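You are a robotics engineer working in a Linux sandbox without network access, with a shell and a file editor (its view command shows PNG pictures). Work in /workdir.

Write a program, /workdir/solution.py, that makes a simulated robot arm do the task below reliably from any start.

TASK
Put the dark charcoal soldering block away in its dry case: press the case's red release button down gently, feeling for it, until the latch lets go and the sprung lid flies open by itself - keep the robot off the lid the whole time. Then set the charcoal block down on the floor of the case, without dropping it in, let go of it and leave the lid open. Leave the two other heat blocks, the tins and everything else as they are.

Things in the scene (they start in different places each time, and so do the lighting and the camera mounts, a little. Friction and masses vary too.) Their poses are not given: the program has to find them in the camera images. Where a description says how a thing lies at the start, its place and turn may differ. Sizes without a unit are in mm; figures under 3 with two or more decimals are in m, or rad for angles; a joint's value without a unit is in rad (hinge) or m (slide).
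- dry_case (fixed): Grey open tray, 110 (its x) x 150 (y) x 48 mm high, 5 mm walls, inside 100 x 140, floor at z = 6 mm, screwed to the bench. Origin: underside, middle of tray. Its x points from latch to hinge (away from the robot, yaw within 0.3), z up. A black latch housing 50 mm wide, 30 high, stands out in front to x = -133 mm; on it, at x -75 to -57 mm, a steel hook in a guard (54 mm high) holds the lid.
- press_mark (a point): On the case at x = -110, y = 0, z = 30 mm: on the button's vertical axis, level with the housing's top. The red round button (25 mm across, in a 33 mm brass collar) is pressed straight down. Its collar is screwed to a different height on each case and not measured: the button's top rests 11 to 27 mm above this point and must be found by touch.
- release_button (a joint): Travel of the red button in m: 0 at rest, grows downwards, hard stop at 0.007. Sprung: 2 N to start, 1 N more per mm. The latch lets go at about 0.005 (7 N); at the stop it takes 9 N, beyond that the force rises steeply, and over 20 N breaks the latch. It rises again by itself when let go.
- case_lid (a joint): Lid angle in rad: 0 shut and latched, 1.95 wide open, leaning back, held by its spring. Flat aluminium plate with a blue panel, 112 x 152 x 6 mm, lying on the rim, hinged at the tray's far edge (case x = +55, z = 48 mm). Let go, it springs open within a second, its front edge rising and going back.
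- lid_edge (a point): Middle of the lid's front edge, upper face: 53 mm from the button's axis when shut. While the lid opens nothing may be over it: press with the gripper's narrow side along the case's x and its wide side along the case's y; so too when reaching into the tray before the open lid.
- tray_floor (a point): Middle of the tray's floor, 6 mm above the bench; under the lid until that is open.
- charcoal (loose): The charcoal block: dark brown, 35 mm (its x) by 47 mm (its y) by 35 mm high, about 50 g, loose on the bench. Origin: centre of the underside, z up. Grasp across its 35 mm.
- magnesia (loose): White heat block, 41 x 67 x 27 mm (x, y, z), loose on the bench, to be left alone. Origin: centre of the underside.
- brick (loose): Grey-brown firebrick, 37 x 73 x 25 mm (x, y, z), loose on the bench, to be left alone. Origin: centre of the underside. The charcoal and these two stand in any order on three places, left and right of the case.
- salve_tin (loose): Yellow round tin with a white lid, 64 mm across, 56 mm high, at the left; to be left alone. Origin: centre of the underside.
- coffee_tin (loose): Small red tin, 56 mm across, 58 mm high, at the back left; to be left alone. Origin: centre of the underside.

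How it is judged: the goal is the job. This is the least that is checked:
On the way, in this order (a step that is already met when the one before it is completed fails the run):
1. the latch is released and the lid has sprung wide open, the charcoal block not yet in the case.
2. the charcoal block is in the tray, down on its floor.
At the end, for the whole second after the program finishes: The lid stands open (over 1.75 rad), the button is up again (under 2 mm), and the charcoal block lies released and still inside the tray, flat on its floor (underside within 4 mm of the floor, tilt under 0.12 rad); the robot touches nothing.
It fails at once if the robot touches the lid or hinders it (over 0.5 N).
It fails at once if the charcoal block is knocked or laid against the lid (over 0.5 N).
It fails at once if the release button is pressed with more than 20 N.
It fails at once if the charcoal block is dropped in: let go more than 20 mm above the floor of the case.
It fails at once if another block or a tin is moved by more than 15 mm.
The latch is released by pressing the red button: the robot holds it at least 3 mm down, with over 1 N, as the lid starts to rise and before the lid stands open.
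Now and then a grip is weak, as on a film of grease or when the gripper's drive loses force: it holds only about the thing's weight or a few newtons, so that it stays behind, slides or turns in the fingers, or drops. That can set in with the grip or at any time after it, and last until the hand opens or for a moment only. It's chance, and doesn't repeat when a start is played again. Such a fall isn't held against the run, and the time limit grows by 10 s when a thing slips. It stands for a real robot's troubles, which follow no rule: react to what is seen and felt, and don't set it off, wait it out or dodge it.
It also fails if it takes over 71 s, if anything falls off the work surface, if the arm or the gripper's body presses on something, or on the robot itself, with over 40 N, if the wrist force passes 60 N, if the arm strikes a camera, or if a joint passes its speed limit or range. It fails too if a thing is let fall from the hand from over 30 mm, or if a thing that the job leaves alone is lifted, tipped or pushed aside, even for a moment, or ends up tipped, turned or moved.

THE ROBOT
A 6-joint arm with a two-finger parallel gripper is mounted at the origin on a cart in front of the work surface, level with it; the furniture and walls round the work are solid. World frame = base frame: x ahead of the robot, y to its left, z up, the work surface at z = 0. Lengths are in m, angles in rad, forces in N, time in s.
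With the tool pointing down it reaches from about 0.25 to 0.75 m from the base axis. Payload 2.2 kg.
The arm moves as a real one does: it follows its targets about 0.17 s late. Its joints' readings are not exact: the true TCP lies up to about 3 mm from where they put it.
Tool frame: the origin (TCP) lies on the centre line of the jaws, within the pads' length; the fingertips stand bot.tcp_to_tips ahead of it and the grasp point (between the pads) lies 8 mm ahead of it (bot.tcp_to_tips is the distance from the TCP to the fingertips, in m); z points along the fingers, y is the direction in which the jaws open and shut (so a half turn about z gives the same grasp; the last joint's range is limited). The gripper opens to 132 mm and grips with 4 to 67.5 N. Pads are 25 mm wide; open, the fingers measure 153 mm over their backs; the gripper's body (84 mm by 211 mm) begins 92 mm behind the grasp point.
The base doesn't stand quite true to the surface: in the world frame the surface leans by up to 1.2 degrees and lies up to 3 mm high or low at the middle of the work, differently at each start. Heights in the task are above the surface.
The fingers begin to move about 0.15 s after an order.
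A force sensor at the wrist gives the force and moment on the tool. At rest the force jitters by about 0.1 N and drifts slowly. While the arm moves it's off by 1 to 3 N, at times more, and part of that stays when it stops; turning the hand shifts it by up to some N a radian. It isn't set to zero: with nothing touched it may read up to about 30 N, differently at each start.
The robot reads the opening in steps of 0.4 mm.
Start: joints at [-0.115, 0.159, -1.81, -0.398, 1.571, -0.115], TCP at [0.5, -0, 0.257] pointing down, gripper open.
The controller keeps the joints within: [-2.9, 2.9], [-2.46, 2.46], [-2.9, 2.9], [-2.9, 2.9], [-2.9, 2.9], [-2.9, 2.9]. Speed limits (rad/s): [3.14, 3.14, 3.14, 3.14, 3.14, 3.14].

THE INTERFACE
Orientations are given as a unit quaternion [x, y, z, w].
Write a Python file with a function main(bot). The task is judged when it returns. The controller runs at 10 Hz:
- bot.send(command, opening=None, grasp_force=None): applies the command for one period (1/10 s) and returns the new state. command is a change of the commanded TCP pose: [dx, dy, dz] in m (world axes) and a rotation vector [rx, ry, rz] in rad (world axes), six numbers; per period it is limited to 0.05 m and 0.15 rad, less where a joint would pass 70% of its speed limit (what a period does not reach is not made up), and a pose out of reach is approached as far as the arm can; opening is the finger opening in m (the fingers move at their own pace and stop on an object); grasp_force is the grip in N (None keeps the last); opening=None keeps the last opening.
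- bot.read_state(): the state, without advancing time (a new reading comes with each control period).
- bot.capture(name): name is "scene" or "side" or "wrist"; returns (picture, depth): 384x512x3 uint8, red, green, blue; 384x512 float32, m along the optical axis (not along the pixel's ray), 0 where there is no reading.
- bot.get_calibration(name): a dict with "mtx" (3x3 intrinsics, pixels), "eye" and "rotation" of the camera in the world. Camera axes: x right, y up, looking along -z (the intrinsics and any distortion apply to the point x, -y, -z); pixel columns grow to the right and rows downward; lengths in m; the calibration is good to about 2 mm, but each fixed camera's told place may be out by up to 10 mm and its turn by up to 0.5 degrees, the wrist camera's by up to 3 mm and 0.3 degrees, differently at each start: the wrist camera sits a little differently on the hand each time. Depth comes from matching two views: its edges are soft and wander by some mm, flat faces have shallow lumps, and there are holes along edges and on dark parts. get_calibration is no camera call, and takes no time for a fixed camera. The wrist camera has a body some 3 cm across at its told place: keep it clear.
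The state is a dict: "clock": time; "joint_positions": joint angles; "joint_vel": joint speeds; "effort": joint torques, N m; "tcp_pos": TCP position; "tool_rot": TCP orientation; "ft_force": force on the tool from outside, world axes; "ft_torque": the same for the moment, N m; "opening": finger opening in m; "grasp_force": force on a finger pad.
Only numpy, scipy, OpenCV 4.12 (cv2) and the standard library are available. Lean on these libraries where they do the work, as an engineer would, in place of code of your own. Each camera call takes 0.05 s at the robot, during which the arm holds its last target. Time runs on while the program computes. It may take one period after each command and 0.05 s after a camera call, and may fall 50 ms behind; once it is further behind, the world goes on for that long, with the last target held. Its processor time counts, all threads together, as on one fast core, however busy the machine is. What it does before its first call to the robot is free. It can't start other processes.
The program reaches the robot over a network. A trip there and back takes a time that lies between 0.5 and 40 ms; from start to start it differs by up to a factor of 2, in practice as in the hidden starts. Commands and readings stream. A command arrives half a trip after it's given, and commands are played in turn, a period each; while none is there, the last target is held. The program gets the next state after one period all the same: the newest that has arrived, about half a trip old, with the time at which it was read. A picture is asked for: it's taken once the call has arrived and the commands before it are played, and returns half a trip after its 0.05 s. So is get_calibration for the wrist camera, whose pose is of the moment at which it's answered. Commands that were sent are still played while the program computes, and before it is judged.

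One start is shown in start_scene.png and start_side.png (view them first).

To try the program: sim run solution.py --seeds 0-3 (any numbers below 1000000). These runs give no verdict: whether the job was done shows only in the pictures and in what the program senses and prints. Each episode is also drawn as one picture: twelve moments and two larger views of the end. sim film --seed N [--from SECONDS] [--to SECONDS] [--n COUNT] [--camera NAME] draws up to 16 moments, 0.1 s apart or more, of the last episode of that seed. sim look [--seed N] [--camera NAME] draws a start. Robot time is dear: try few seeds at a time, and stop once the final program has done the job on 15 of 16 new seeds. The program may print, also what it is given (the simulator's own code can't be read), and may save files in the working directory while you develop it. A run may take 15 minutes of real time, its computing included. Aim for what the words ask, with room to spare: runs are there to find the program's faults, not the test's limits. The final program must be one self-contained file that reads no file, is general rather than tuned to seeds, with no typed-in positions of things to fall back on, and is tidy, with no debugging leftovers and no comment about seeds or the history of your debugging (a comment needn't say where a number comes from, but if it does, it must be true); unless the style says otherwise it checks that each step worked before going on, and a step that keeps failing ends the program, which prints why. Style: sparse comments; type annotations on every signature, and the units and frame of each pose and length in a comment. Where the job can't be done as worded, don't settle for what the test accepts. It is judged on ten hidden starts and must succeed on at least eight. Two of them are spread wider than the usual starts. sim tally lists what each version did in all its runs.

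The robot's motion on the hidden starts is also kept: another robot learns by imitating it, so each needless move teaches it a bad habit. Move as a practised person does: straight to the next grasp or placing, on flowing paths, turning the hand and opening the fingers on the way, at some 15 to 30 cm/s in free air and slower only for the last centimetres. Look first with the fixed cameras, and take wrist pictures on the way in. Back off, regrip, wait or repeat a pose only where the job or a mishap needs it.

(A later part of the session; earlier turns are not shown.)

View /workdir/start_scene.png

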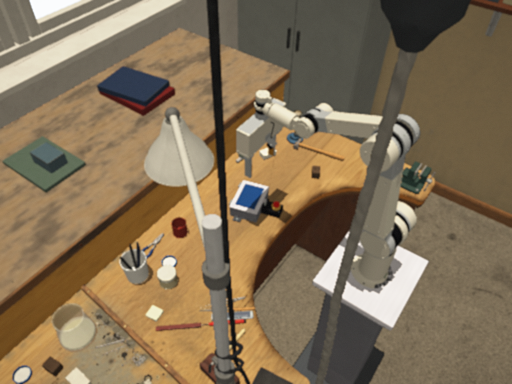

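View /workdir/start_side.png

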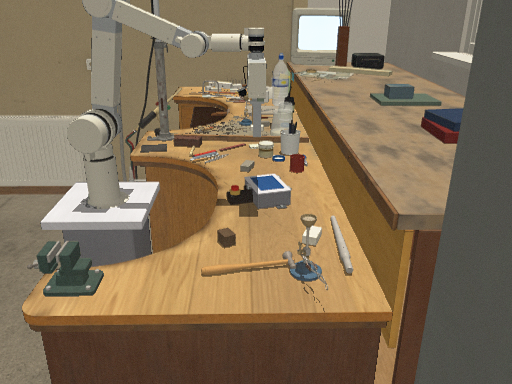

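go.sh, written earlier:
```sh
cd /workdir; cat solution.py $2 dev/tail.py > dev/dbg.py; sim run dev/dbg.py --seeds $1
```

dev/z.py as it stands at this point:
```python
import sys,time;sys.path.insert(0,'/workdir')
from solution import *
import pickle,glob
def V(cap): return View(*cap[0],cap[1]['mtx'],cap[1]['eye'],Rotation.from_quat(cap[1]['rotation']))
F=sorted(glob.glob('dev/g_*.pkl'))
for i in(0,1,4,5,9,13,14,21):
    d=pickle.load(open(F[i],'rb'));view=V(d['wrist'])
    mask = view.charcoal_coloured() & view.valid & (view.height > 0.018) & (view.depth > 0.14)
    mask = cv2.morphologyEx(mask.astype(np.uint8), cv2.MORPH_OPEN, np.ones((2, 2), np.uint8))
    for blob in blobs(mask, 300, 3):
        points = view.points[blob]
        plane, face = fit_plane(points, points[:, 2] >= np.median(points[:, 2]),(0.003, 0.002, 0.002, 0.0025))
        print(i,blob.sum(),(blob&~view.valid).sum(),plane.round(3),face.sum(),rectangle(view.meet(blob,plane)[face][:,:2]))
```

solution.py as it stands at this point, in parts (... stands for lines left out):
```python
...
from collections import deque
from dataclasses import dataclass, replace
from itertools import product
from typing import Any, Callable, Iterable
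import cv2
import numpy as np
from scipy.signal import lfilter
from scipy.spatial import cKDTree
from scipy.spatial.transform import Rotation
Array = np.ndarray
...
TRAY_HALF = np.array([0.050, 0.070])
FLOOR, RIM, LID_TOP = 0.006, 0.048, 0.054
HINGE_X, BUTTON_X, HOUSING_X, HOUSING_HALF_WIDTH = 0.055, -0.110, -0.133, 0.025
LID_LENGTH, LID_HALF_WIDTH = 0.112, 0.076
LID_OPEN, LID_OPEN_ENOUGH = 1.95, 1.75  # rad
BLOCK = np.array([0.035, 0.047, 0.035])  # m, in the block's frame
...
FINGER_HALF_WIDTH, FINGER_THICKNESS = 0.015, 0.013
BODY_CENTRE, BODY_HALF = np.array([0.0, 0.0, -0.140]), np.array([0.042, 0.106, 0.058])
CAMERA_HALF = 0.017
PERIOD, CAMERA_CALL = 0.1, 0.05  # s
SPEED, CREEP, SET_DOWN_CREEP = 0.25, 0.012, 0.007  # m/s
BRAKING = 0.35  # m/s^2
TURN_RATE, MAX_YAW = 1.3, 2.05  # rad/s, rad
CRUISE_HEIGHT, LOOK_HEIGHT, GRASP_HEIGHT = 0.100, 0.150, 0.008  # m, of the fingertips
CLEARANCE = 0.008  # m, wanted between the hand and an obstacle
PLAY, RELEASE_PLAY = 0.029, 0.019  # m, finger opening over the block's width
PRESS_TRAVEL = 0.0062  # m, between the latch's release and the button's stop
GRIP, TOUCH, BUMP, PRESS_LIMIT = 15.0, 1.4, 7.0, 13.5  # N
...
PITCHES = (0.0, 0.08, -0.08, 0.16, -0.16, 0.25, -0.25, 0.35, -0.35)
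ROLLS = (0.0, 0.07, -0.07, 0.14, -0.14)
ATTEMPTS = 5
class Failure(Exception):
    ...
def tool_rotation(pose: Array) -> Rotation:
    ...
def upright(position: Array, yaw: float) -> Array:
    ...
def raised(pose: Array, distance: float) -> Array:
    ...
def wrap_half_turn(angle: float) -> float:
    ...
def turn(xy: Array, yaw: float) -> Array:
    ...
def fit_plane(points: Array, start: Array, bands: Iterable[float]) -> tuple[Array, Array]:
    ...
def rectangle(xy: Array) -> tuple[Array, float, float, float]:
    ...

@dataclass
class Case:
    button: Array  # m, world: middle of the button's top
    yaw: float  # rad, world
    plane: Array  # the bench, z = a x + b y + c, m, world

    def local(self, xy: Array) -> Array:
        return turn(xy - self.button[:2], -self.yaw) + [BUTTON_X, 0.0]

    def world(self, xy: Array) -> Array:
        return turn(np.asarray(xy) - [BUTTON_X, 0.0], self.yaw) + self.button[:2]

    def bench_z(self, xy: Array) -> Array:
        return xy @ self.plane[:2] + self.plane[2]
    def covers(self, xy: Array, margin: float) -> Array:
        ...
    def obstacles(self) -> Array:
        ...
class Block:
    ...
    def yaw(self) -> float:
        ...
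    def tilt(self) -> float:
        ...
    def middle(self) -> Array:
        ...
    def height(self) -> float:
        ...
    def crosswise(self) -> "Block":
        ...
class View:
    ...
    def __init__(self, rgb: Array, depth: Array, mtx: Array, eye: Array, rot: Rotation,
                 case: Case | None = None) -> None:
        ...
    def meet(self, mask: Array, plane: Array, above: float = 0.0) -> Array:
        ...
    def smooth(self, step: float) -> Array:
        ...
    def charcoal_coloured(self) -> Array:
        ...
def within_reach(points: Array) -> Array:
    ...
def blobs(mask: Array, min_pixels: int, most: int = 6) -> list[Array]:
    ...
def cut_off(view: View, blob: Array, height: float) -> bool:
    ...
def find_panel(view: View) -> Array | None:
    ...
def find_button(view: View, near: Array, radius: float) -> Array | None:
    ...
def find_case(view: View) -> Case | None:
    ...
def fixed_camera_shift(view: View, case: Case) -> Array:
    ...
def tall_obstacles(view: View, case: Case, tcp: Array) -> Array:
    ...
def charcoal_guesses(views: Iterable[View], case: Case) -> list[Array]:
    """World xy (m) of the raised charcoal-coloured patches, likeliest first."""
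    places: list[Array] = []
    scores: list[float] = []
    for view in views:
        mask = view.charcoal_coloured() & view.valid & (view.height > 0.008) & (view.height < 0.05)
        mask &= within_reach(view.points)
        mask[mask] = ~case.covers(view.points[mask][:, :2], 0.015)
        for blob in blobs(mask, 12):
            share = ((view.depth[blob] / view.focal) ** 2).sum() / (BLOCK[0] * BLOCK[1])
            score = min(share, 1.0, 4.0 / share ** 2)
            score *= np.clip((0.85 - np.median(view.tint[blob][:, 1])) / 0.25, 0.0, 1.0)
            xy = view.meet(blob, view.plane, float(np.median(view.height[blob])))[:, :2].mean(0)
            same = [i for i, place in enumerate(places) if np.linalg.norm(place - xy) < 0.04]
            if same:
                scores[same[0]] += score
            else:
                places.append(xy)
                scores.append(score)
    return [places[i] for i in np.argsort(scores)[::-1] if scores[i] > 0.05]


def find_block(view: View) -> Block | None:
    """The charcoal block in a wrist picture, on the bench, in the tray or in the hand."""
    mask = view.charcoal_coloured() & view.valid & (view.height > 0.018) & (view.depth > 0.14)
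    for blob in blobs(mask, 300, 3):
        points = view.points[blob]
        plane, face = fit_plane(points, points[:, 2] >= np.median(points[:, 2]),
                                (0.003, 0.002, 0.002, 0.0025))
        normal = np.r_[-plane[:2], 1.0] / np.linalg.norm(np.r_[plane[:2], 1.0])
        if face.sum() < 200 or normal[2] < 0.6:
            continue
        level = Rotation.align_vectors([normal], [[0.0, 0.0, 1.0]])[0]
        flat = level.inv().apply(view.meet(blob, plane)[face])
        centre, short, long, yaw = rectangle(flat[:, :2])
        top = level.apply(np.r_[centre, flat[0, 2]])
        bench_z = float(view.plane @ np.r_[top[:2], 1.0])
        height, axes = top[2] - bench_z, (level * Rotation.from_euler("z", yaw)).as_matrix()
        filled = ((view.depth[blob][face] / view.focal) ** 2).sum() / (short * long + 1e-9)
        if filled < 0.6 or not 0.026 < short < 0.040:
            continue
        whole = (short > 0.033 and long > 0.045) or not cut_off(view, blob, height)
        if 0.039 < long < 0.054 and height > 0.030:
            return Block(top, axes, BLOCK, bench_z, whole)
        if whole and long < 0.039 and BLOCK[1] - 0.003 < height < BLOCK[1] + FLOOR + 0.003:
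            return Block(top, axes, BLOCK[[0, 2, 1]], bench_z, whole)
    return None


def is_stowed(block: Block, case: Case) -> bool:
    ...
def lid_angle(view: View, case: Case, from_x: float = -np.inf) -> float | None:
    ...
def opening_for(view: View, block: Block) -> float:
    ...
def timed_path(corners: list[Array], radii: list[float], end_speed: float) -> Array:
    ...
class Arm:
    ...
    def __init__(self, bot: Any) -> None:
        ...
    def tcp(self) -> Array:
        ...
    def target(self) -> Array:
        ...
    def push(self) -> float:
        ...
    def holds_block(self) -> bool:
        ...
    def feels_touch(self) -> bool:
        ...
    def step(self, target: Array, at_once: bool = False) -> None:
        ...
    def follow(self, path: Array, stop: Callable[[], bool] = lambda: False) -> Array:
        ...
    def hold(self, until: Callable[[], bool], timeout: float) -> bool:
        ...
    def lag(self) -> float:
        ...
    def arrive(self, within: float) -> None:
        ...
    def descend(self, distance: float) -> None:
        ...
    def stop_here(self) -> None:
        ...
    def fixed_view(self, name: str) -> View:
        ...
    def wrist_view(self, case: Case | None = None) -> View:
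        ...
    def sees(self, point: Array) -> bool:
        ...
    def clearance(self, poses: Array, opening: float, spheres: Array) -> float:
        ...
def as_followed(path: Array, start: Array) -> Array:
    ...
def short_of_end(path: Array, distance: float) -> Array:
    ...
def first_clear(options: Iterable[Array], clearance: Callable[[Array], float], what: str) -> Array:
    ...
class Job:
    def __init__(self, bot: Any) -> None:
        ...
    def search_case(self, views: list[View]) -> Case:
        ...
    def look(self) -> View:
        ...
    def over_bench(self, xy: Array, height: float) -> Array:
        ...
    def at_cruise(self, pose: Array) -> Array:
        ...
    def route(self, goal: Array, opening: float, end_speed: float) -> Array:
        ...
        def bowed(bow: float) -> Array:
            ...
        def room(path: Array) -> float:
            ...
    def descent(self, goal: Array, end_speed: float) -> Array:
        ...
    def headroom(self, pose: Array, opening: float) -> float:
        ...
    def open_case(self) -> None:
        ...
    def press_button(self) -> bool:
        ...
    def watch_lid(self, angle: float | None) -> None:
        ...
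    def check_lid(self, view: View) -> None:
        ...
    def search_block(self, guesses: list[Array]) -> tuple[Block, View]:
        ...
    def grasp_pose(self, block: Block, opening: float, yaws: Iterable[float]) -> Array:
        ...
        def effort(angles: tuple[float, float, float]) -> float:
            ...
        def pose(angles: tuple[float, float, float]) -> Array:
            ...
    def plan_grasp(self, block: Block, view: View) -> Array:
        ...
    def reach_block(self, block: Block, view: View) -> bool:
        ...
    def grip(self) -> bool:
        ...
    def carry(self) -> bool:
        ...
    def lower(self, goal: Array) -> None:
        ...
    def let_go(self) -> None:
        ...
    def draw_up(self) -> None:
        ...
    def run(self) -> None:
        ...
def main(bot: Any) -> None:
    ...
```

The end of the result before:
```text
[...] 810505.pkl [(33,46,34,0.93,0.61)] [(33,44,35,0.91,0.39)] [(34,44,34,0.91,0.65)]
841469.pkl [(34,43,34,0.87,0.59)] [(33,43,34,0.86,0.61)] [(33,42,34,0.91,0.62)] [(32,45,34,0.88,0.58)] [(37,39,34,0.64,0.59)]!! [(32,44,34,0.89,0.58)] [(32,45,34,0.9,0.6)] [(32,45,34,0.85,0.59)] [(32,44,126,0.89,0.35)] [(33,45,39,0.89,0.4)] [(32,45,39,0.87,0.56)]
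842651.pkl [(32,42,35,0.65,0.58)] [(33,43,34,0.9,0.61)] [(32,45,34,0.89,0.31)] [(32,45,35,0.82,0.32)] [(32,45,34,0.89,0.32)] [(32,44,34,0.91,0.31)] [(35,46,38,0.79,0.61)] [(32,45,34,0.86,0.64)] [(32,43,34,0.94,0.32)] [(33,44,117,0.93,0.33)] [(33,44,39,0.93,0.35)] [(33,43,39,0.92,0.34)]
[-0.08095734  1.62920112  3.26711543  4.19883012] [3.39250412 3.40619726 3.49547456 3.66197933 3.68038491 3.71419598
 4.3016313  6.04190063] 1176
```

```bash
cd /workdir; sed -i 's/whole = (short > 0.033 and long > 0.045) or not/whole = (short > 0.031 and long > 0.0425) or not/' solution.py
sed -e "s/glob.glob('dev\/r_\*')/glob.glob('dev\/r_*810318*')/; s/^S.LOG=\[\];/S.LOG=[];src=src.replace('if whole and long < 0.039','if 0 and long');/" dev/re.py.txt | python3 - | head -1 | tr ' ' '\n' | tail -4
```

```text
[(32,33,51,0.88,0.58),(13,33,147,0.33,0.61)]!!
[(32,34,51,0.97,0.61),(17,67,31,0.29,0.3),(23,37,32,0.24,0.35)]!!
[(32,34,51,0.96,0.58),(27,39,30,0.37,0.33)]!!
[(33,33,51,0.99,0.63)]!!
```

```bash
cd /workdir; sh dev/go.sh 13,14,16 dev/fault2.py | grep -v "lid 0\.\|lid None"; cat solution.py | sed -n '1,50p;395,760p'; awk 'length>100' solution.py
```

```text
seed 13: ran (16.32 s)
  peaks (forces smoothed over 0.04 s; joint_speed as a share of its limit): {'wrist_N': 9.93, 'joint_speed': 0.4}
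  printed:
      case [0.425 0.097 0.055] -0.14 [array([ 0.63 , -0.182])]
      block (array([ 0.6295, -0.1841,  0.0358]), 'yaw 1.32 tilt 0.004 h -0.0006', True)
    lid open at 3.5 s
      clear at the block [29]
      clear on its way [16]
      block (array([ 0.629 , -0.1868,  0.0344]), 'yaw 1.27 tilt 0.007 h -0.0007', True)
      clear at the block [31]
      clear in the tray [22]
      clear on its way [-5, 9]
    DROP 0.21 7.4833
    the block slipped from the fingers
      block (array([ 0.5451, -0.0802,  0.0356]), 'yaw -1.14 tilt 0.009 h -0.0007', True)
      clear at the block [28]
      clear on its way [28]
      block (array([ 0.5463, -0.0818,  0.0361]), 'yaw -1.15 tilt 0.007 h -0.0007', True)
      clear at the block [27]
      clear in the tray [22]
      clear on its way [19]
      lid 1.89
      block (array([0.5366, 0.0135, 0.1259]), 'yaw -1.51 tilt 0.012 h 0.0883', True)
      lid 1.89
      block (array([0.5299, 0.0808, 0.0421]), 'yaw 1.42 tilt 0.014 h 0.0041', True)
      block (array([0.5303, 0.0811, 0.0421]), 'yaw 1.42 tilt 0.012 h 0.0041', True)
      lid 1.89
    the block lies in the open case at 15.0 s
    /workdir/dev/r_219040608.pkl
seed 14: ran (16.92 s, 0.06 s of it while the program computed)
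  peaks (forces smoothed over 0.04 s; joint_speed as a share of its limit): {'wrist_N': 9.23, 'joint_speed': 0.31}
  printed:
      case [0.45  0.039 0.054] 0.22 [array([ 0.575, -0.229]), array([0.458, 0.087])]
      block (array([ 0.5743, -0.2297,  0.0373]), 'yaw -0.80 tilt 0.040 h -0.0015', True)
    lid open at 3.4 s
      clear at the block [1000]
      clear on its way [19]
      block (array([ 0.575 , -0.2323,  0.0377]), 'yaw -0.82 tilt 0.027 h -0.0008', False)
      clear in the tray [22]
      clear on its way [22]
    DROP 0.15 7.3583
      lid 1.89
      block None
    the block slipped from the fingers
      block (array([ 0.5557, -0.0388,  0.036 ]), 'yaw -1.00 tilt 0.037 h -0.0012', True)
      clear at the block [0, 0, 0, 0, 0, 0, 0, 0, 0, 0, 0, 0, 0, 0, 0, 0, 0, 0, 0, 0, -7, 0, 0, 0, 0, 0, 0, 0, 0, 0, 0, 0, 0, 0, 0, -3, -8, 0, 0, 0, 0, 0, 0, -1, -8]
      clear at the block [-10, -8, -10, 0, -10, -6, -10, 1, -10, 0, -10, -6, -8, 3, -10, 0, -10, 1, -10, -1, -6, 1, -10, 6, -10, 0, -10, 1, -10, 0, -10, 7, -10, 0, -8, 1, -10, 0, -10, 9]
      clear on its way [9]
      block (array([ 0.5556, -0.042 ,  0.0366]), 'yaw -0.97 tilt 0.018 h -0.0012', True)
      clear at the block [-10, -8, -10, 1, -10, -5, -9, 2, -10, 1, -10, -5, -8, 5, -10, 0, -10, 2, -10, 0, -5, 3, -10, 8, -10, 0, -9, 2, -10, 0, -10, 10]
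      clear in the tray [12]
      clear on its way [9]
      lid 1.89
      block (array([0.5593, 0.0209, 0.1187]), 'yaw -0.16 tilt 0.020 h 0.0817', True)
      lid 1.89
      block (array([0.5514, 0.0616, 0.0405]), 'yaw 0.18 tilt 0.022 h 0.0038', True)
      block (array([0.5509, 0.0626, 0.0401]), 'yaw 0.18 tilt 0.009 h 0.0039', True)
      lid 1.89
    the block lies in the open case at 15.6 s
    /workdir/dev/r_219040525.pkl
seed 16: ran (9.18 s)
  peaks (forces smoothed over 0.04 s; joint_speed as a share of its limit): {'wrist_N': 9.73, 'joint_speed': 0.23}
  printed:
      case [ 0.494 -0.079  0.06 ] -0.09 [array([ 0.504, -0.291])]
      block None
    lid open at 3.2 s
      clear on its way [21]
      block (array([ 0.5071, -0.3007,  0.0409]), 'yaw 1.43 tilt 0.017 h -0.0007', True)
      clear at the block [64]
      clear on its way [64]
      block (array([ 0.5077, -0.3023,  0.0396]), 'yaw 1.37 tilt 0.014 h -0.0005', True)
      clear at the block [69]
      clear in the tray [22]
      clear on its way [21]
    DROP 0.15 6.85
      lid 1.92
      block (array([ 0.5804, -0.1463,  0.0901]), 'yaw 1.58 tilt 0.415 h 0.0437', True)
    the block slipped from the fingers
      block (array([ 0.6049, -0.0827,  0.0439]), 'yaw 0.67 tilt 0.009 h 0.0043', True)
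      lid 1.91
    the block lies in the open case at 7.9 s
    /workdir/dev/r_219040488.pkl
seed 13 drawn, picture: /workdir/pics/film_49_13.png
seed 14 drawn, picture: /workdir/pics/film_49_14.png
seed 16 drawn, picture: /workdir/pics/film_49_16.png
3 run
"""Open the dry case by its button and put the charcoal block away in it.

Units are m, rad, N and s. Positions are in the world (robot base) frame unless a comment says
otherwise; a "height" is in m above the bench. A hand pose is [x, y, z, yaw, pitch, roll]: the TCP,
the turn about the vertical (0: jaws along y, camera on the far side), the lean away from the
camera's side and the lean along the jaws.
"""
from collections import deque
from dataclasses import dataclass, replace
from itertools import product
from typing import Any, Callable, Iterable

import cv2
import numpy as np
from scipy.signal import lfilter
from scipy.spatial import cKDTree
from scipy.spatial.transform import Rotation

Array = np.ndarray

# Case, m, in its own frame: origin under the tray's middle, x from latch to hinge, z up.
TRAY_HALF = np.array([0.050, 0.070])
FLOOR, RIM, LID_TOP = 0.006, 0.048, 0.054
HINGE_X, BUTTON_X, HOUSING_X, HOUSING_HALF_WIDTH = 0.055, -0.110, -0.133, 0.025
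LID_LENGTH, LID_HALF_WIDTH = 0.112, 0.076
LID_OPEN, LID_OPEN_ENOUGH = 1.95, 1.75  # rad
BLOCK = np.array([0.035, 0.047, 0.035])  # m, in the block's frame

# Hand, m, in the tool frame.
FINGER_HALF_WIDTH, FINGER_THICKNESS = 0.015, 0.013
BODY_CENTRE, BODY_HALF = np.array([0.0, 0.0, -0.140]), np.array([0.042, 0.106, 0.058])
CAMERA_HALF = 0.017

PERIOD, CAMERA_CALL = 0.1, 0.05  # s
SPEED, CREEP, SET_DOWN_CREEP = 0.25, 0.012, 0.007  # m/s
BRAKING = 0.35  # m/s^2
TURN_RATE, MAX_YAW = 1.3, 2.05  # rad/s, rad
CRUISE_HEIGHT, LOOK_HEIGHT, GRASP_HEIGHT = 0.100, 0.150, 0.008  # m, of the fingertips
CLEARANCE = 0.008  # m, wanted between the hand and an obstacle
PLAY, RELEASE_PLAY = 0.029, 0.019  # m, finger opening over the block's width
PRESS_TRAVEL = 0.0062  # m, between the latch's release and the button's stop
GRIP, TOUCH, BUMP, PRESS_LIMIT = 15.0, 1.4, 7.0, 13.5  # N
# Leans (rad) tried where the upright hand would come too near the lid or the furniture.
PITCHES = (0.0, 0.08, -0.08, 0.16, -0.16, 0.25, -0.25, 0.35, -0.35)
ROLLS = (0.0, 0.07, -0.07, 0.14, -0.14)
ATTEMPTS = 5


class Failure(Exception):
    """A step could not be done; the message says why."""

    def __init__(self, bot: Any) -> None:
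        self.bot = bot
        self.state = bot.read_state()
        self.tips = float(bot.tcp_to_tips)  # m
        self.opening: float | None = None  # m, as ordered
        self.forces: deque[float] = deque([self.state["ft_force"][2]], maxlen=4)
        self.sent = upright(self.tcp, Rotation.from_quat(self.state["tool_rot"]).as_euler("xyz")[2])
        self.targets: deque[Array] = deque([self.sent] * 3, maxlen=3)
        self.speed = 0.0  # m/s
        self.width = BLOCK[0]  # m, of the block between the jaws
        self.bumped = False  # stays set until the caller clears it
        self.tcp_at_picture = self.tcp  # m, world
        wrist = bot.get_calibration("wrist")
        to_tool = Rotation.from_quat(self.state["tool_rot"]).inv()
        self.mtx = wrist["mtx"]
        self.camera_at = to_tool.apply(wrist["eye"] - self.tcp)  # m, tool frame
        self.camera_turn = to_tool * Rotation.from_quat(wrist["rotation"])

    @property
    def tcp(self) -> Array:
        return np.asarray(self.state["tcp_pos"])

    @property
    def target(self) -> Array:
        return self.targets[-1]

    def push(self) -> float:
        """Upward force (N) on the tool over that of the periods just before."""
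        return self.forces[-1] - float(np.median(list(self.forces)[:-1] or self.forces))

    def holds_block(self) -> bool:
        return self.state["opening"] > self.width - 0.005

    def feels_touch(self) -> bool:
        """The sensor is off by some N in fast motion, so a light touch counts only at a creep."""
        return self.push() > (TOUCH if self.speed < 2.5 * CREEP else BUMP)

    def step(self, target: Array, at_once: bool = False) -> None:
        self.targets.extend([target] * (3 if at_once else 1))
        pose = np.mean(self.targets, axis=0)
        spin = (tool_rotation(pose) * tool_rotation(self.sent).inv()).as_rotvec()
        before = self.state
        self.state = self.bot.send(np.r_[pose[:3] - self.sent[:3], spin], self.opening, GRIP)
        self.sent = pose
        self.forces.append(self.state["ft_force"][2])
        self.bumped |= self.push() > BUMP
        elapsed = max(self.state["clock"] - before["clock"], 1e-3)
        self.speed = float(np.linalg.norm(self.tcp - before["tcp_pos"])) / elapsed

    def follow(self, path: Array, stop: Callable[[], bool] = lambda: False) -> Array:
        """Play a path of hand poses until stop() holds; returns the part not played."""
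        for i, pose in enumerate(path):
            if stop():
                return path[i:]
            self.step(pose)
        return path[:0]

    def hold(self, until: Callable[[], bool], timeout: float) -> bool:
        for _ in range(round(timeout / PERIOD)):
            if until():
                return True
            self.step(self.target)
        return until()

    def lag(self) -> float:
        """Distance (m) from the TCP to its target."""
        return float(np.linalg.norm(self.tcp - self.target[:3]))

    def arrive(self, within: float) -> None:
        self.hold(lambda: self.lag() < within, 1.0)

    def descend(self, distance: float) -> None:
        self.step(self.target - [0, 0, distance, 0, 0, 0])

    def stop_here(self) -> None:
        self.step(np.r_[self.tcp, self.sent[3:]], at_once=True)

    def fixed_view(self, name: str) -> View:
        told = self.bot.get_calibration(name)
        return View(*self.bot.capture(name), told["mtx"], np.asarray(told["eye"]),
                    Rotation.from_quat(told["rotation"]))

    def wrist_view(self, case: Case | None = None) -> View:
        """A wrist picture, placed by the tool pose at the start of the camera call."""
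        before = self.bot.read_state()
        rgb, depth = self.bot.capture("wrist")
        self.state = after = self.bot.read_state()
        share = max(0.0, 1 - CAMERA_CALL / max(after["clock"] - before["clock"], 1e-3))
        self.tcp_at_picture = (1 - share) * np.asarray(before["tcp_pos"]) + share * self.tcp
        tool = Rotation.from_quat([before["tool_rot"], after["tool_rot"]]).mean([1 - share, share])
        eye = self.tcp_at_picture + tool.apply(self.camera_at)
        return View(rgb, depth, self.mtx, eye, tool * self.camera_turn, case)

    def sees(self, point: Array) -> bool:
        """Whether a world point (m) is well inside the wrist picture and clear of the fingers."""
        tool = Rotation.from_quat(self.state["tool_rot"])
        ray = (tool * self.camera_turn).inv().apply(point - self.tcp - tool.apply(self.camera_at))
        column, row, _ = self.mtx @ (ray * [1, -1, -1]) / -ray[2]
        return bool(60 < column < 452 and 45 < row < 195)

    def clearance(self, poses: Array, opening: float, spheres: Array) -> float:
        """Least distance (m) over the poses from the hand and what it holds to the spheres."""
        near = cKDTree(poses[:, :2]).query(spheres[:, :2])[0] < 0.16
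        spheres = spheres[near].astype(np.float32)
        if not len(spheres):
            return np.inf
        offsets = spheres[None, :, :3] - poses[:, None, :3].astype(np.float32)
        local = offsets @ tool_rotation(poses).as_matrix().astype(np.float32)
        boxes = [([0, 0, -0.033], [FINGER_HALF_WIDTH, opening / 2 + FINGER_THICKNESS, 0.052]),
                 (BODY_CENTRE, BODY_HALF), (self.camera_at, [CAMERA_HALF] * 3)]
        if self.opening == 0.0 and self.holds_block():
            boxes.append(([0, 0, self.tips + GRASP_HEIGHT - BLOCK[2] / 2], BLOCK[[1, 0, 2]] / 2))
        least = np.inf
        for centre, half in boxes:
            out = np.maximum(np.abs(local - np.float32(centre)) - np.float32(half), 0)
            least = min(least, (np.sqrt(np.einsum("ijk,ijk->ij", out, out)) - spheres[:, 3]).min())
        return float(least)


def as_followed(path: Array, start: Array) -> Array:
    """Roughly the poses the lagging arm passes through on a path, two per period."""
    moves = np.repeat(np.vstack([path, [path[-1]] * 4]) - start, 2, axis=0)
    return start + lfilter(np.full(6, 0.3 / 6), [1.0, -0.7], moves, axis=0)


def short_of_end(path: Array, distance: float) -> Array:
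    """The path up to where it comes within distance (m) of its end for good."""
    far = np.flatnonzero(np.linalg.norm(path[:, :3] - path[-1, :3], axis=1) > distance)
    return path[:far[-1] + 2 if len(far) else 0]


def first_clear(options: Iterable[Array], clearance: Callable[[Array], float], what: str) -> Array:
    """The first option with the wanted clearance (m), or else the roomiest."""
    best, most = None, 0.001
    for option in options:
        room = clearance(option)
        if room >= CLEARANCE:
            return option
        if room > most:
            best, most = option, room
    if best is None:
        raise Failure(f"no room for the hand {what}")
    return best


# ---------------------------------------------------------------- the job

class Job:
    def __init__(self, bot: Any) -> None:
        self.arm = arm = Arm(bot)
        side, scene, wrist = arm.fixed_view("side"), arm.fixed_view("scene"), arm.wrist_view()
        start = arm.tcp
        self.case = find_case(wrist) or self.search_case([wrist, side, scene])
        self.obstacles = np.vstack([self.case.obstacles(), tall_obstacles(side, self.case, start)])
        self.guesses = charcoal_guesses([wrist, side, scene], self.case)
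        self.first_view = wrist

    def search_case(self, views: list[View]) -> Case:
        """Move towards the blue panel until the wrist camera has the button in full view."""
        arm = self.arm
        panels = [panel for panel in map(find_panel, views) if panel is not None]
        if not panels:
            raise Failure("no camera sees the case")
        goal = upright(panels[0].mean(0) + [BUTTON_X - 0.01, 0, LOOK_HEIGHT], 0.0)
        path = timed_path([arm.target, goal], [], CREEP)
        for part in np.array_split(np.vstack([path, [goal] * 4]), 3):
            arm.follow(part)
            case = find_case(arm.wrist_view())
            if case:
                return case
        raise Failure("the case's button was not found")

    def look(self) -> View:
        return self.arm.wrist_view(self.case)

    def over_bench(self, xy: Array, height: float) -> Array:
        """TCP position (m, world) that has the fingertips height (m) above the bench at xy."""
        return np.r_[xy, self.case.bench_z(xy) + height + self.arm.tips]

    def at_cruise(self, pose: Array) -> Array:
        return raised(pose, max(0.0, self.over_bench(pose[:2], CRUISE_HEIGHT)[2] - pose[2]))

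    def route(self, goal: Array, opening: float, end_speed: float) -> Array:
        """Up, across and down to a hand pose, bowing towards the robot round what is in the way."""
        start = self.arm.target
        up, over = self.at_cruise(start), self.at_cruise(goal)

        def bowed(bow: float) -> Array:
            middle = (up + over) / 2 - np.r_[turn(np.array([bow, 0.0]), self.case.yaw), 0, 0, 0, 0]
            return timed_path([start, up, middle, over, goal], [0.05, 0.2, 0.04], end_speed)

        def room(path: Array) -> float:
            return self.arm.clearance(as_followed(path, start), opening, self.obstacles) + allowance

        ends = self.arm.clearance(np.array([start, goal]), opening, self.obstacles)
        allowance = max(0.0, CLEARANCE + 0.002 - ends)
        return first_clear(map(bowed, (0.0, 0.03, 0.06, 0.10, 0.15)), room, "on its way")

    def descent(self, goal: Array, end_speed: float) -> Array:
        """The last stretch down to a hand pose, which lines up with it early."""
        start = self.arm.target
        return timed_path([start, raised(goal, 0.7 * (start[2] - goal[2])), goal], [0.015], end_speed)

    def headroom(self, pose: Array, opening: float) -> float:
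        """Clearance (m) on the way down to a hand pose."""
        return self.arm.clearance(np.linspace(pose, self.at_cruise(pose), 5), opening, self.obstacles)

    def open_case(self) -> None:
        arm, case = self.arm, self.case
        arm.opening = 0.0
        ready = upright(case.button + [0, 0, arm.tips + 0.008], case.yaw)
        arm.follow(timed_path([arm.target, raised(ready, 0.05), ready], [0.04], CREEP))
        for _ in range(3):
            if self.press_button():
                arm.follow(timed_path([arm.target, raised(ready, 0.015)], [], SPEED))
                print(f"lid open at {arm.state['clock']:.1f} s")
                return
            arm.follow(timed_path([arm.target, ready], [], CREEP))
            arm.arrive(0.003)
        raise Failure("the latch does not let go")

    def press_button(self) -> bool:
        """Feel for the button and press it short of its stop; whether the lid sprang open."""
        arm = self.arm
        lowest = self.case.button[2] + arm.tips - 0.016
        bottom, unloaded = None, 0.0
        while arm.target[2] > lowest:
            if bottom is None:
                last_z = arm.tcp[2]
                arm.descend(CREEP * PERIOD)
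                if arm.feels_touch():
                    unloaded = arm.forces[-1] - arm.push()
                    bottom = (last_z + arm.tcp[2]) / 2 - PRESS_TRAVEL
                continue
            load = arm.forces[-1] - unloaded
            if load > PRESS_LIMIT:
                arm.stop_here()
            if load > PRESS_LIMIT or arm.tcp[2] < bottom + 0.002:
                angle = lid_angle(self.look(), self.case)
                if angle is None or angle > 0.2:
                    self.watch_lid(angle)
                    return True
            if load > PRESS_LIMIT:
                return False
            nudge = 0.0002 if arm.speed < 0.003 else 0.0
            arm.descend(float(np.clip(arm.target[2] - bottom, nudge, CREEP * PERIOD)))
            if load < TOUCH / 2:
                bottom = None
        return False

    def watch_lid(self, angle: float | None) -> None:
        """Stay on the button until the rising lid has left the space over the tray."""
        for _ in range(10):
            if angle is None or angle > 1.2:
                return
            self.arm.step(self.arm.target)
            angle = lid_angle(self.look(), self.case)
        raise Failure("the lid stopped part of the way")

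    def check_lid(self, view: View) -> None:
        angle = lid_angle(view, self.case, from_x=HINGE_X - 0.01)
        if angle is not None and angle < LID_OPEN_ENOUGH:
            raise Failure(f"the lid stands at only {angle:.2f} rad")

    def search_block(self, guesses: list[Array]) -> tuple[Block, View]:
        """Head for each guess (m, world xy) in turn, looking with the wrist camera on the way."""
        arm, case = self.arm, self.case
        beside_case = [case.world([x, y]) for y in (-0.24, 0.24) for x in (-0.10, 0.0)]
        arm.opening = BLOCK[0] + PLAY
        for xy in guesses[:3] + beside_case:
            yaw = arm.target[3]
            goal = upright(self.over_bench(xy - turn(np.array([0.03, 0]), yaw), LOOK_HEIGHT), yaw)
            point = np.r_[xy, case.bench_z(xy) + BLOCK[2]]
            path = np.vstack([self.route(goal, arm.opening, CREEP), [goal] * 4])
            while len(path):
                arm.follow(path[:2])
                path = arm.follow(path[2:], lambda: arm.sees(point))
                view = self.look()
                block = find_block(view)
                if block and block.whole:
                    return block, view
        raise Failure("the charcoal block was not found")

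    def grasp_pose(self, block: Block, opening: float, yaws: Iterable[float]) -> Array:
        """The least turned and leaned hand pose astride the block that has room."""
        arm = self.arm

        def effort(angles: tuple[float, float, float]) -> float:
            yaw, pitch, roll = angles
            return abs(yaw - arm.target[3]) + abs(yaw - self.case.yaw) + 8 * abs(pitch) + 16 * abs(roll)

        def pose(angles: tuple[float, float, float]) -> Array:
            dip = FINGER_HALF_WIDTH * abs(angles[1]) + (opening / 2) * abs(angles[2])
            return raised(np.r_[block.middle, angles], arm.tips + GRASP_HEIGHT + dip - BLOCK[2] / 2)

        return first_clear(map(pose, sorted(product(yaws, PITCHES, ROLLS), key=effort)),
                           lambda option: self.headroom(option, opening), "at the block")

    def plan_grasp(self, block: Block, view: View) -> Array:
        """Hand pose for a grasp across the block's first axis; sets the fingers for it."""
        arm = self.arm
        arm.width, arm.opening = block.size[0], opening_for(view, block)
        yaws = block.yaw + np.array([-3, -1, 1, 3]) * np.pi / 2
        return self.grasp_pose(block, arm.opening, yaws[np.abs(yaws) < MAX_YAW])

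    def reach_block(self, block: Block, view: View) -> bool:
        """Bring the open fingers down round the block; False if they meet something."""
        arm = self.arm
        try:
            goal = self.plan_grasp(block, view)
        except Failure:  # a block that fell against the case may only be had across its length
            goal = self.plan_grasp(block.crosswise(), view)
        arm.bumped = False
        arm.follow(short_of_end(self.route(goal, arm.opening, 0.03), 0.05), lambda: arm.bumped)
        if arm.opening < arm.width + PLAY - 0.006:
            arm.hold(lambda: arm.bumped or arm.lag() < 0.004, 1.0)
        closer = None if arm.bumped else find_block(self.look())
        if closer and closer.whole and np.linalg.norm(closer.top - block.top) < 0.012:
            closer = closer if closer.size[0] == arm.width else closer.crosswise()
            yaw = goal[3] + wrap_half_turn(closer.yaw + np.pi / 2 - goal[3])
            goal = self.grasp_pose(closer, arm.opening, [yaw])
        arm.follow(self.descent(goal, 0.03), lambda: arm.bumped)
        if arm.hold(lambda: arm.bumped or arm.lag() < 0.007, 1.5) and not arm.bumped:
            return True
        arm.stop_here()
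        return False

    def grip(self) -> bool:
        """Close on the block, once more if the grip feels weak; whether it is held."""
        arm = self.arm
        for regrip in (False, True):
            if regrip:
                self.let_go()
            arm.opening = 0.0
            if arm.hold(lambda: arm.state["grasp_force"] > GRIP / 2 or not arm.holds_block(), 0.8):
                break
        return arm.holds_block() and arm.state["opening"] < arm.width + 0.007

    def carry(self) -> bool:
        """Take the block over the tray and set it down on the floor; False if it is lost."""
        arm, case = self.arm, self.case
        pitch, roll = arm.target[4:]
        spots = [(-0.004, pitch, roll), (-0.014, pitch, roll), (-0.014, 0.0, 0.0),
                 (-0.014, 0.05, 0.0), (-0.012, 0.10, 0.0)]  # case x (m), pitch and roll (rad)
        options = (np.r_[self.over_bench(case.world([x, 0.0]), FLOOR + GRASP_HEIGHT), case.yaw, leans]
                   for x, *leans in spots)
        goal = first_clear(options, lambda pose: self.headroom(pose, arm.width + RELEASE_PLAY),
                           "in the tray")
        way = short_of_end(self.route(goal, arm.width, SET_DOWN_CREEP), 0.07)
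        arm.follow(way, lambda: not arm.holds_block())
        for _ in range(4):
            if not arm.holds_block():
                return False
            view = self.look()
            self.check_lid(view)
            block, tcp = find_block(view), arm.tcp_at_picture
            if block:
                if np.linalg.norm(block.middle - tcp) > 0.055:
                    return False
                bench_rise = case.bench_z(goal[:2]) - case.bench_z(block.top[:2])
                goal[2] = tcp[2] - block.height + FLOOR + bench_rise
            if tcp[2] - goal[2] < (0.002 if block else 0.006):
                return True
            self.lower(goal)
        raise Failure("the block does not get down to the tray's floor")
        return timed_path([start, raised(goal, 0.7 * (start[2] - goal[2])), goal], [0.015], end_speed)
        return self.arm.clearance(np.linspace(pose, self.at_cruise(pose), 5), opening, self.obstacles)
            return abs(yaw - arm.target[3]) + abs(yaw - self.case.yaw) + 8 * abs(pitch) + 16 * abs(roll)
        options = (np.r_[self.over_bench(case.world([x, 0.0]), FLOOR + GRASP_HEIGHT), case.yaw, leans]
```

```bash
cd /workdir; python3 - <<'E'
s=open('solution.py').read()
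def rep(a,b,n=1):
    global s
    assert s.count(a)==n,(a,s.count(a))
    s=s.replace(a,b)
def between(a,b,new):
    global s
    i=s.index(a);j=s.index(b,i);s=s[:i]+new+s[j:]
between("    def carry(","        for _ in range(4):",'''    def tray_pose(self, pitch: float, roll: float) -> Array:
        """Hand pose that sets the block on the tray's floor, with these leans (rad) if it may."""
        case, opening = self.case, self.arm.width + RELEASE_PLAY
        spots = [(-0.004, pitch, roll), (-0.014, pitch, roll), (-0.014, 0.0, 0.0),
                 (-0.012, 0.08, 0.0), (-0.010, 0.16, 0.0)]  # case x (m), pitch and roll (rad)
        options = (np.r_[self.over_bench(case.world([x, 0]), FLOOR + GRASP_HEIGHT), case.yaw, leans]
                   for x, *leans in spots)
        return first_clear(options, lambda pose: self.headroom(pose, opening), "in the tray")

    def carry(self) -> bool:
        """Take the block over the tray and set it down on the floor; False if it is lost."""
        arm, case = self.arm, self.case
        goal = self.tray_pose(*arm.target[4:])
        lowest = goal[2] - 0.004
        way = short_of_end(self.route(goal, arm.width, SET_DOWN_CREEP), 0.07)
        arm.follow(way, lambda: not arm.holds_block())
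''')
rep("goal[2] = tcp[2] - block.height + FLOOR + bench_rise","goal[2] = max(lowest, tcp[2] - block.height + FLOOR + bench_rise)")
rep('''        self.first_view = wrist
''','''        self.first_view = wrist
        self.tray_pitch = self.tray_pose(0.0, 0.0)[4]  # rad; grasped so, the block lands flat
''')
rep('''            return abs(yaw - arm.target[3]) + abs(yaw - self.case.yaw) + 8 * abs(pitch) + 16 * abs(roll)''',
'''            turning = abs(yaw - arm.target[3]) + abs(yaw - self.case.yaw)
            return turning + 8 * abs(pitch - self.tray_pitch) + 16 * abs(roll)''')
rep('''        return timed_path([start, raised(goal, 0.7 * (start[2] - goal[2])), goal], [0.015], end_speed)''',
'''        lined_up = raised(goal, 0.7 * (start[2] - goal[2]))
        return timed_path([start, lined_up, goal], [0.015], end_speed)''')
rep('''        return self.arm.clearance(np.linspace(pose, self.at_cruise(pose), 5), opening, self.obstacles)''',
'''        way_down = np.linspace(pose, self.at_cruise(pose), 5)
        return self.arm.clearance(way_down, opening, self.obstacles)''')
rep("FINGER_HALF_WIDTH, FINGER_THICKNESS = 0.015, 0.013\n","FINGER_HALF_WIDTH, FINGER_THICKNESS, FINGER_LENGTH = 0.015, 0.013, 0.104\n")
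rep('''        boxes = [([0, 0, -0.033], [FINGER_HALF_WIDTH, opening / 2 + FINGER_THICKNESS, 0.052]),
''','''        boxes = [([0, 0, self.tips - FINGER_LENGTH / 2],  # centre and half size, m, tool frame
                  [FINGER_HALF_WIDTH, opening / 2 + FINGER_THICKNESS, FINGER_LENGTH / 2]),
''')
rep("case.covers(view.points[mask][:, :2], 0.015)","case.covers(view.points[mask][:, :2], 0.03)")
rep('''    def local(self, xy: Array) -> Array:
''','''    def local(self, xy: Array) -> Array:
        """World xy (m) in the case's frame; world() is the reverse."""
''')
rep('''    def at_cruise(self, pose: Array) -> Array:
''','''    def at_cruise(self, pose: Array) -> Array:
        """The hand pose drawn back to where it passes over the case's rim and the tins."""
''')
rep('''    def descend(self, distance: float) -> None:
''','''    def descend(self, distance: float) -> None:
        """Lower the target by distance (m) for one period."""
''')
rep('''    def arrive(self, within: float) -> None:
''','''    def arrive(self, within: float) -> None:
        """Let the TCP catch up to within this distance (m) of its target."""
''')
rep('''    def step(self, target: Array, at_once: bool = False) -> None:
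''','''    def step(self, target: Array, at_once: bool = False) -> None:
        """Spend one period heading for a hand pose."""
''')
rep('''        ends = self.arm.clearance(''','''        # A route need not be roomier than its own ends are.
        ends = self.arm.clearance(''')
open('solution.py','w').write(s)
E
awk 'length>100' solution.py
cat > dev/mc.py <<'E'
import sys,time;sys.path.insert(0,'/workdir')
from solution import *
import solution as S, pickle,glob,collections
d=pickle.load(open(sorted(glob.glob('dev/g_*.pkl'))[4],'rb'))
def V(cap): return View(*cap[0],cap[1]['mtx'],cap[1]['eye'],Rotation.from_quat(cap[1]['rotation']))
c0=find_case(V(d['wrist']));tall=tall_obstacles(V(d['side']),c0,d['state']['tcp_pos']);tall[:,0]-=.005
class B:
    tcp_to_tips=.019
    def read_state(s): return dict(d['state'])
    def get_calibration(s,n): return d[n][1]
rng=np.random.default_rng(0);C=collections.Counter();U=rng.uniform;TT=[]
for i in range(600):
    cx,cy,yaw=U(.51,.675),U(-.14,.2),U(-.33,.33)
    bx,by=[(U(.57,.675),U(-.33,-.15)),(U(.39,.59),U(-.35,-.16)),(U(.38,.56),U(.21,.40))][i%3]
    case=Case(np.r_[np.array([cx,cy])+turn(np.array([-.11,0]),yaw),.05],yaw,c0.plane)
    if abs(case.local(np.array([bx,by]))[1])<.14: continue
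    j=Job.__new__(Job);j.arm=a=Arm(B());j.case=case;j.obstacles=np.vstack([case.obstacles(),tall])
    b=Block(np.r_[bx,by,case.bench_z(np.array([bx,by]))+.035],Rotation.from_euler('z',U(-1.57,1.57)).as_matrix(),BLOCK,0,True)
    try:
        j.tray_pitch=j.tray_pose(0,0)[4];t=time.process_time()
        a.targets.append(upright(case.button+[0,0,.042],yaw));a.opening=.064
        def pl(b): y=b.yaw+np.array([-3,-1,1,3])*np.pi/2;return j.grasp_pose(b,b.size[0]+PLAY,y[abs(y)<MAX_YAW])
        try: g=pl(b)
        except Failure: g=pl(b.crosswise());C['cross']+=1
        r1=j.headroom(g,.064);p=j.route(g,.064,.03);TT.append(time.process_time()-t);r2=a.clearance(as_followed(p,a.target),.064,j.obstacles)
        a.targets.append(g);a.opening=0.;a.state['opening']=.035
        t=j.tray_pose(*g[4:]);p=j.route(t,.035,.007);r3=a.clearance(as_followed(p,g),.035,j.obstacles)
        C['ok']+=1;C['lean']+=bool(abs(g[4:]).max());C['tilted landing']+=bool(abs(g[4:]-t[4:]).max()>.1)
        if min(r1,r2,r3)<.005: print('tight',np.round([cx,cy,yaw,bx,by,b.yaw],2),np.round([r1,r2,r3],3),g[3:].round(2))
    except Failure as f: C[str(f)]+=1;print(f,np.round([cx,cy,yaw,bx,by,b.yaw],2))
print(C,np.percentile(TT,[50,90,99]))
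E
OMP_NUM_THREADS=1 python3 dev/mc.py
```

```text
tight [ 0.51 -0.08  0.03  0.63 -0.32  1.28] [0.002 0.002 0.002] [-0.3   0.   -0.14]
tight [ 0.54 -0.01 -0.11  0.67 -0.22 -0.2 ] [0.002 0.002 0.002] [ 1.37  0.35 -0.14]
tight [ 0.67  0.15  0.1   0.63 -0.31 -1.28] [0.005 0.005 0.005] [ 0.3  -0.08 -0.14]
tight [ 0.53  0.11 -0.25  0.58 -0.33 -1.41] [0.004 0.004 0.004] [ 0.16  0.35 -0.14]
tight [ 0.55 -0.03 -0.14  0.64 -0.22  1.12] [0.006 0.003 0.004] [-0.45 -0.08  0.07]
tight [ 0.53  0.02 -0.24  0.61 -0.2   1.08] [0.011 0.005 0.005] [-0.49  0.    0.  ]
Counter({'ok': 524, 'lean': 112, 'tilted landing': 5, 'cross': 3}) [0.00618299 0.02294116 0.12671371]
```

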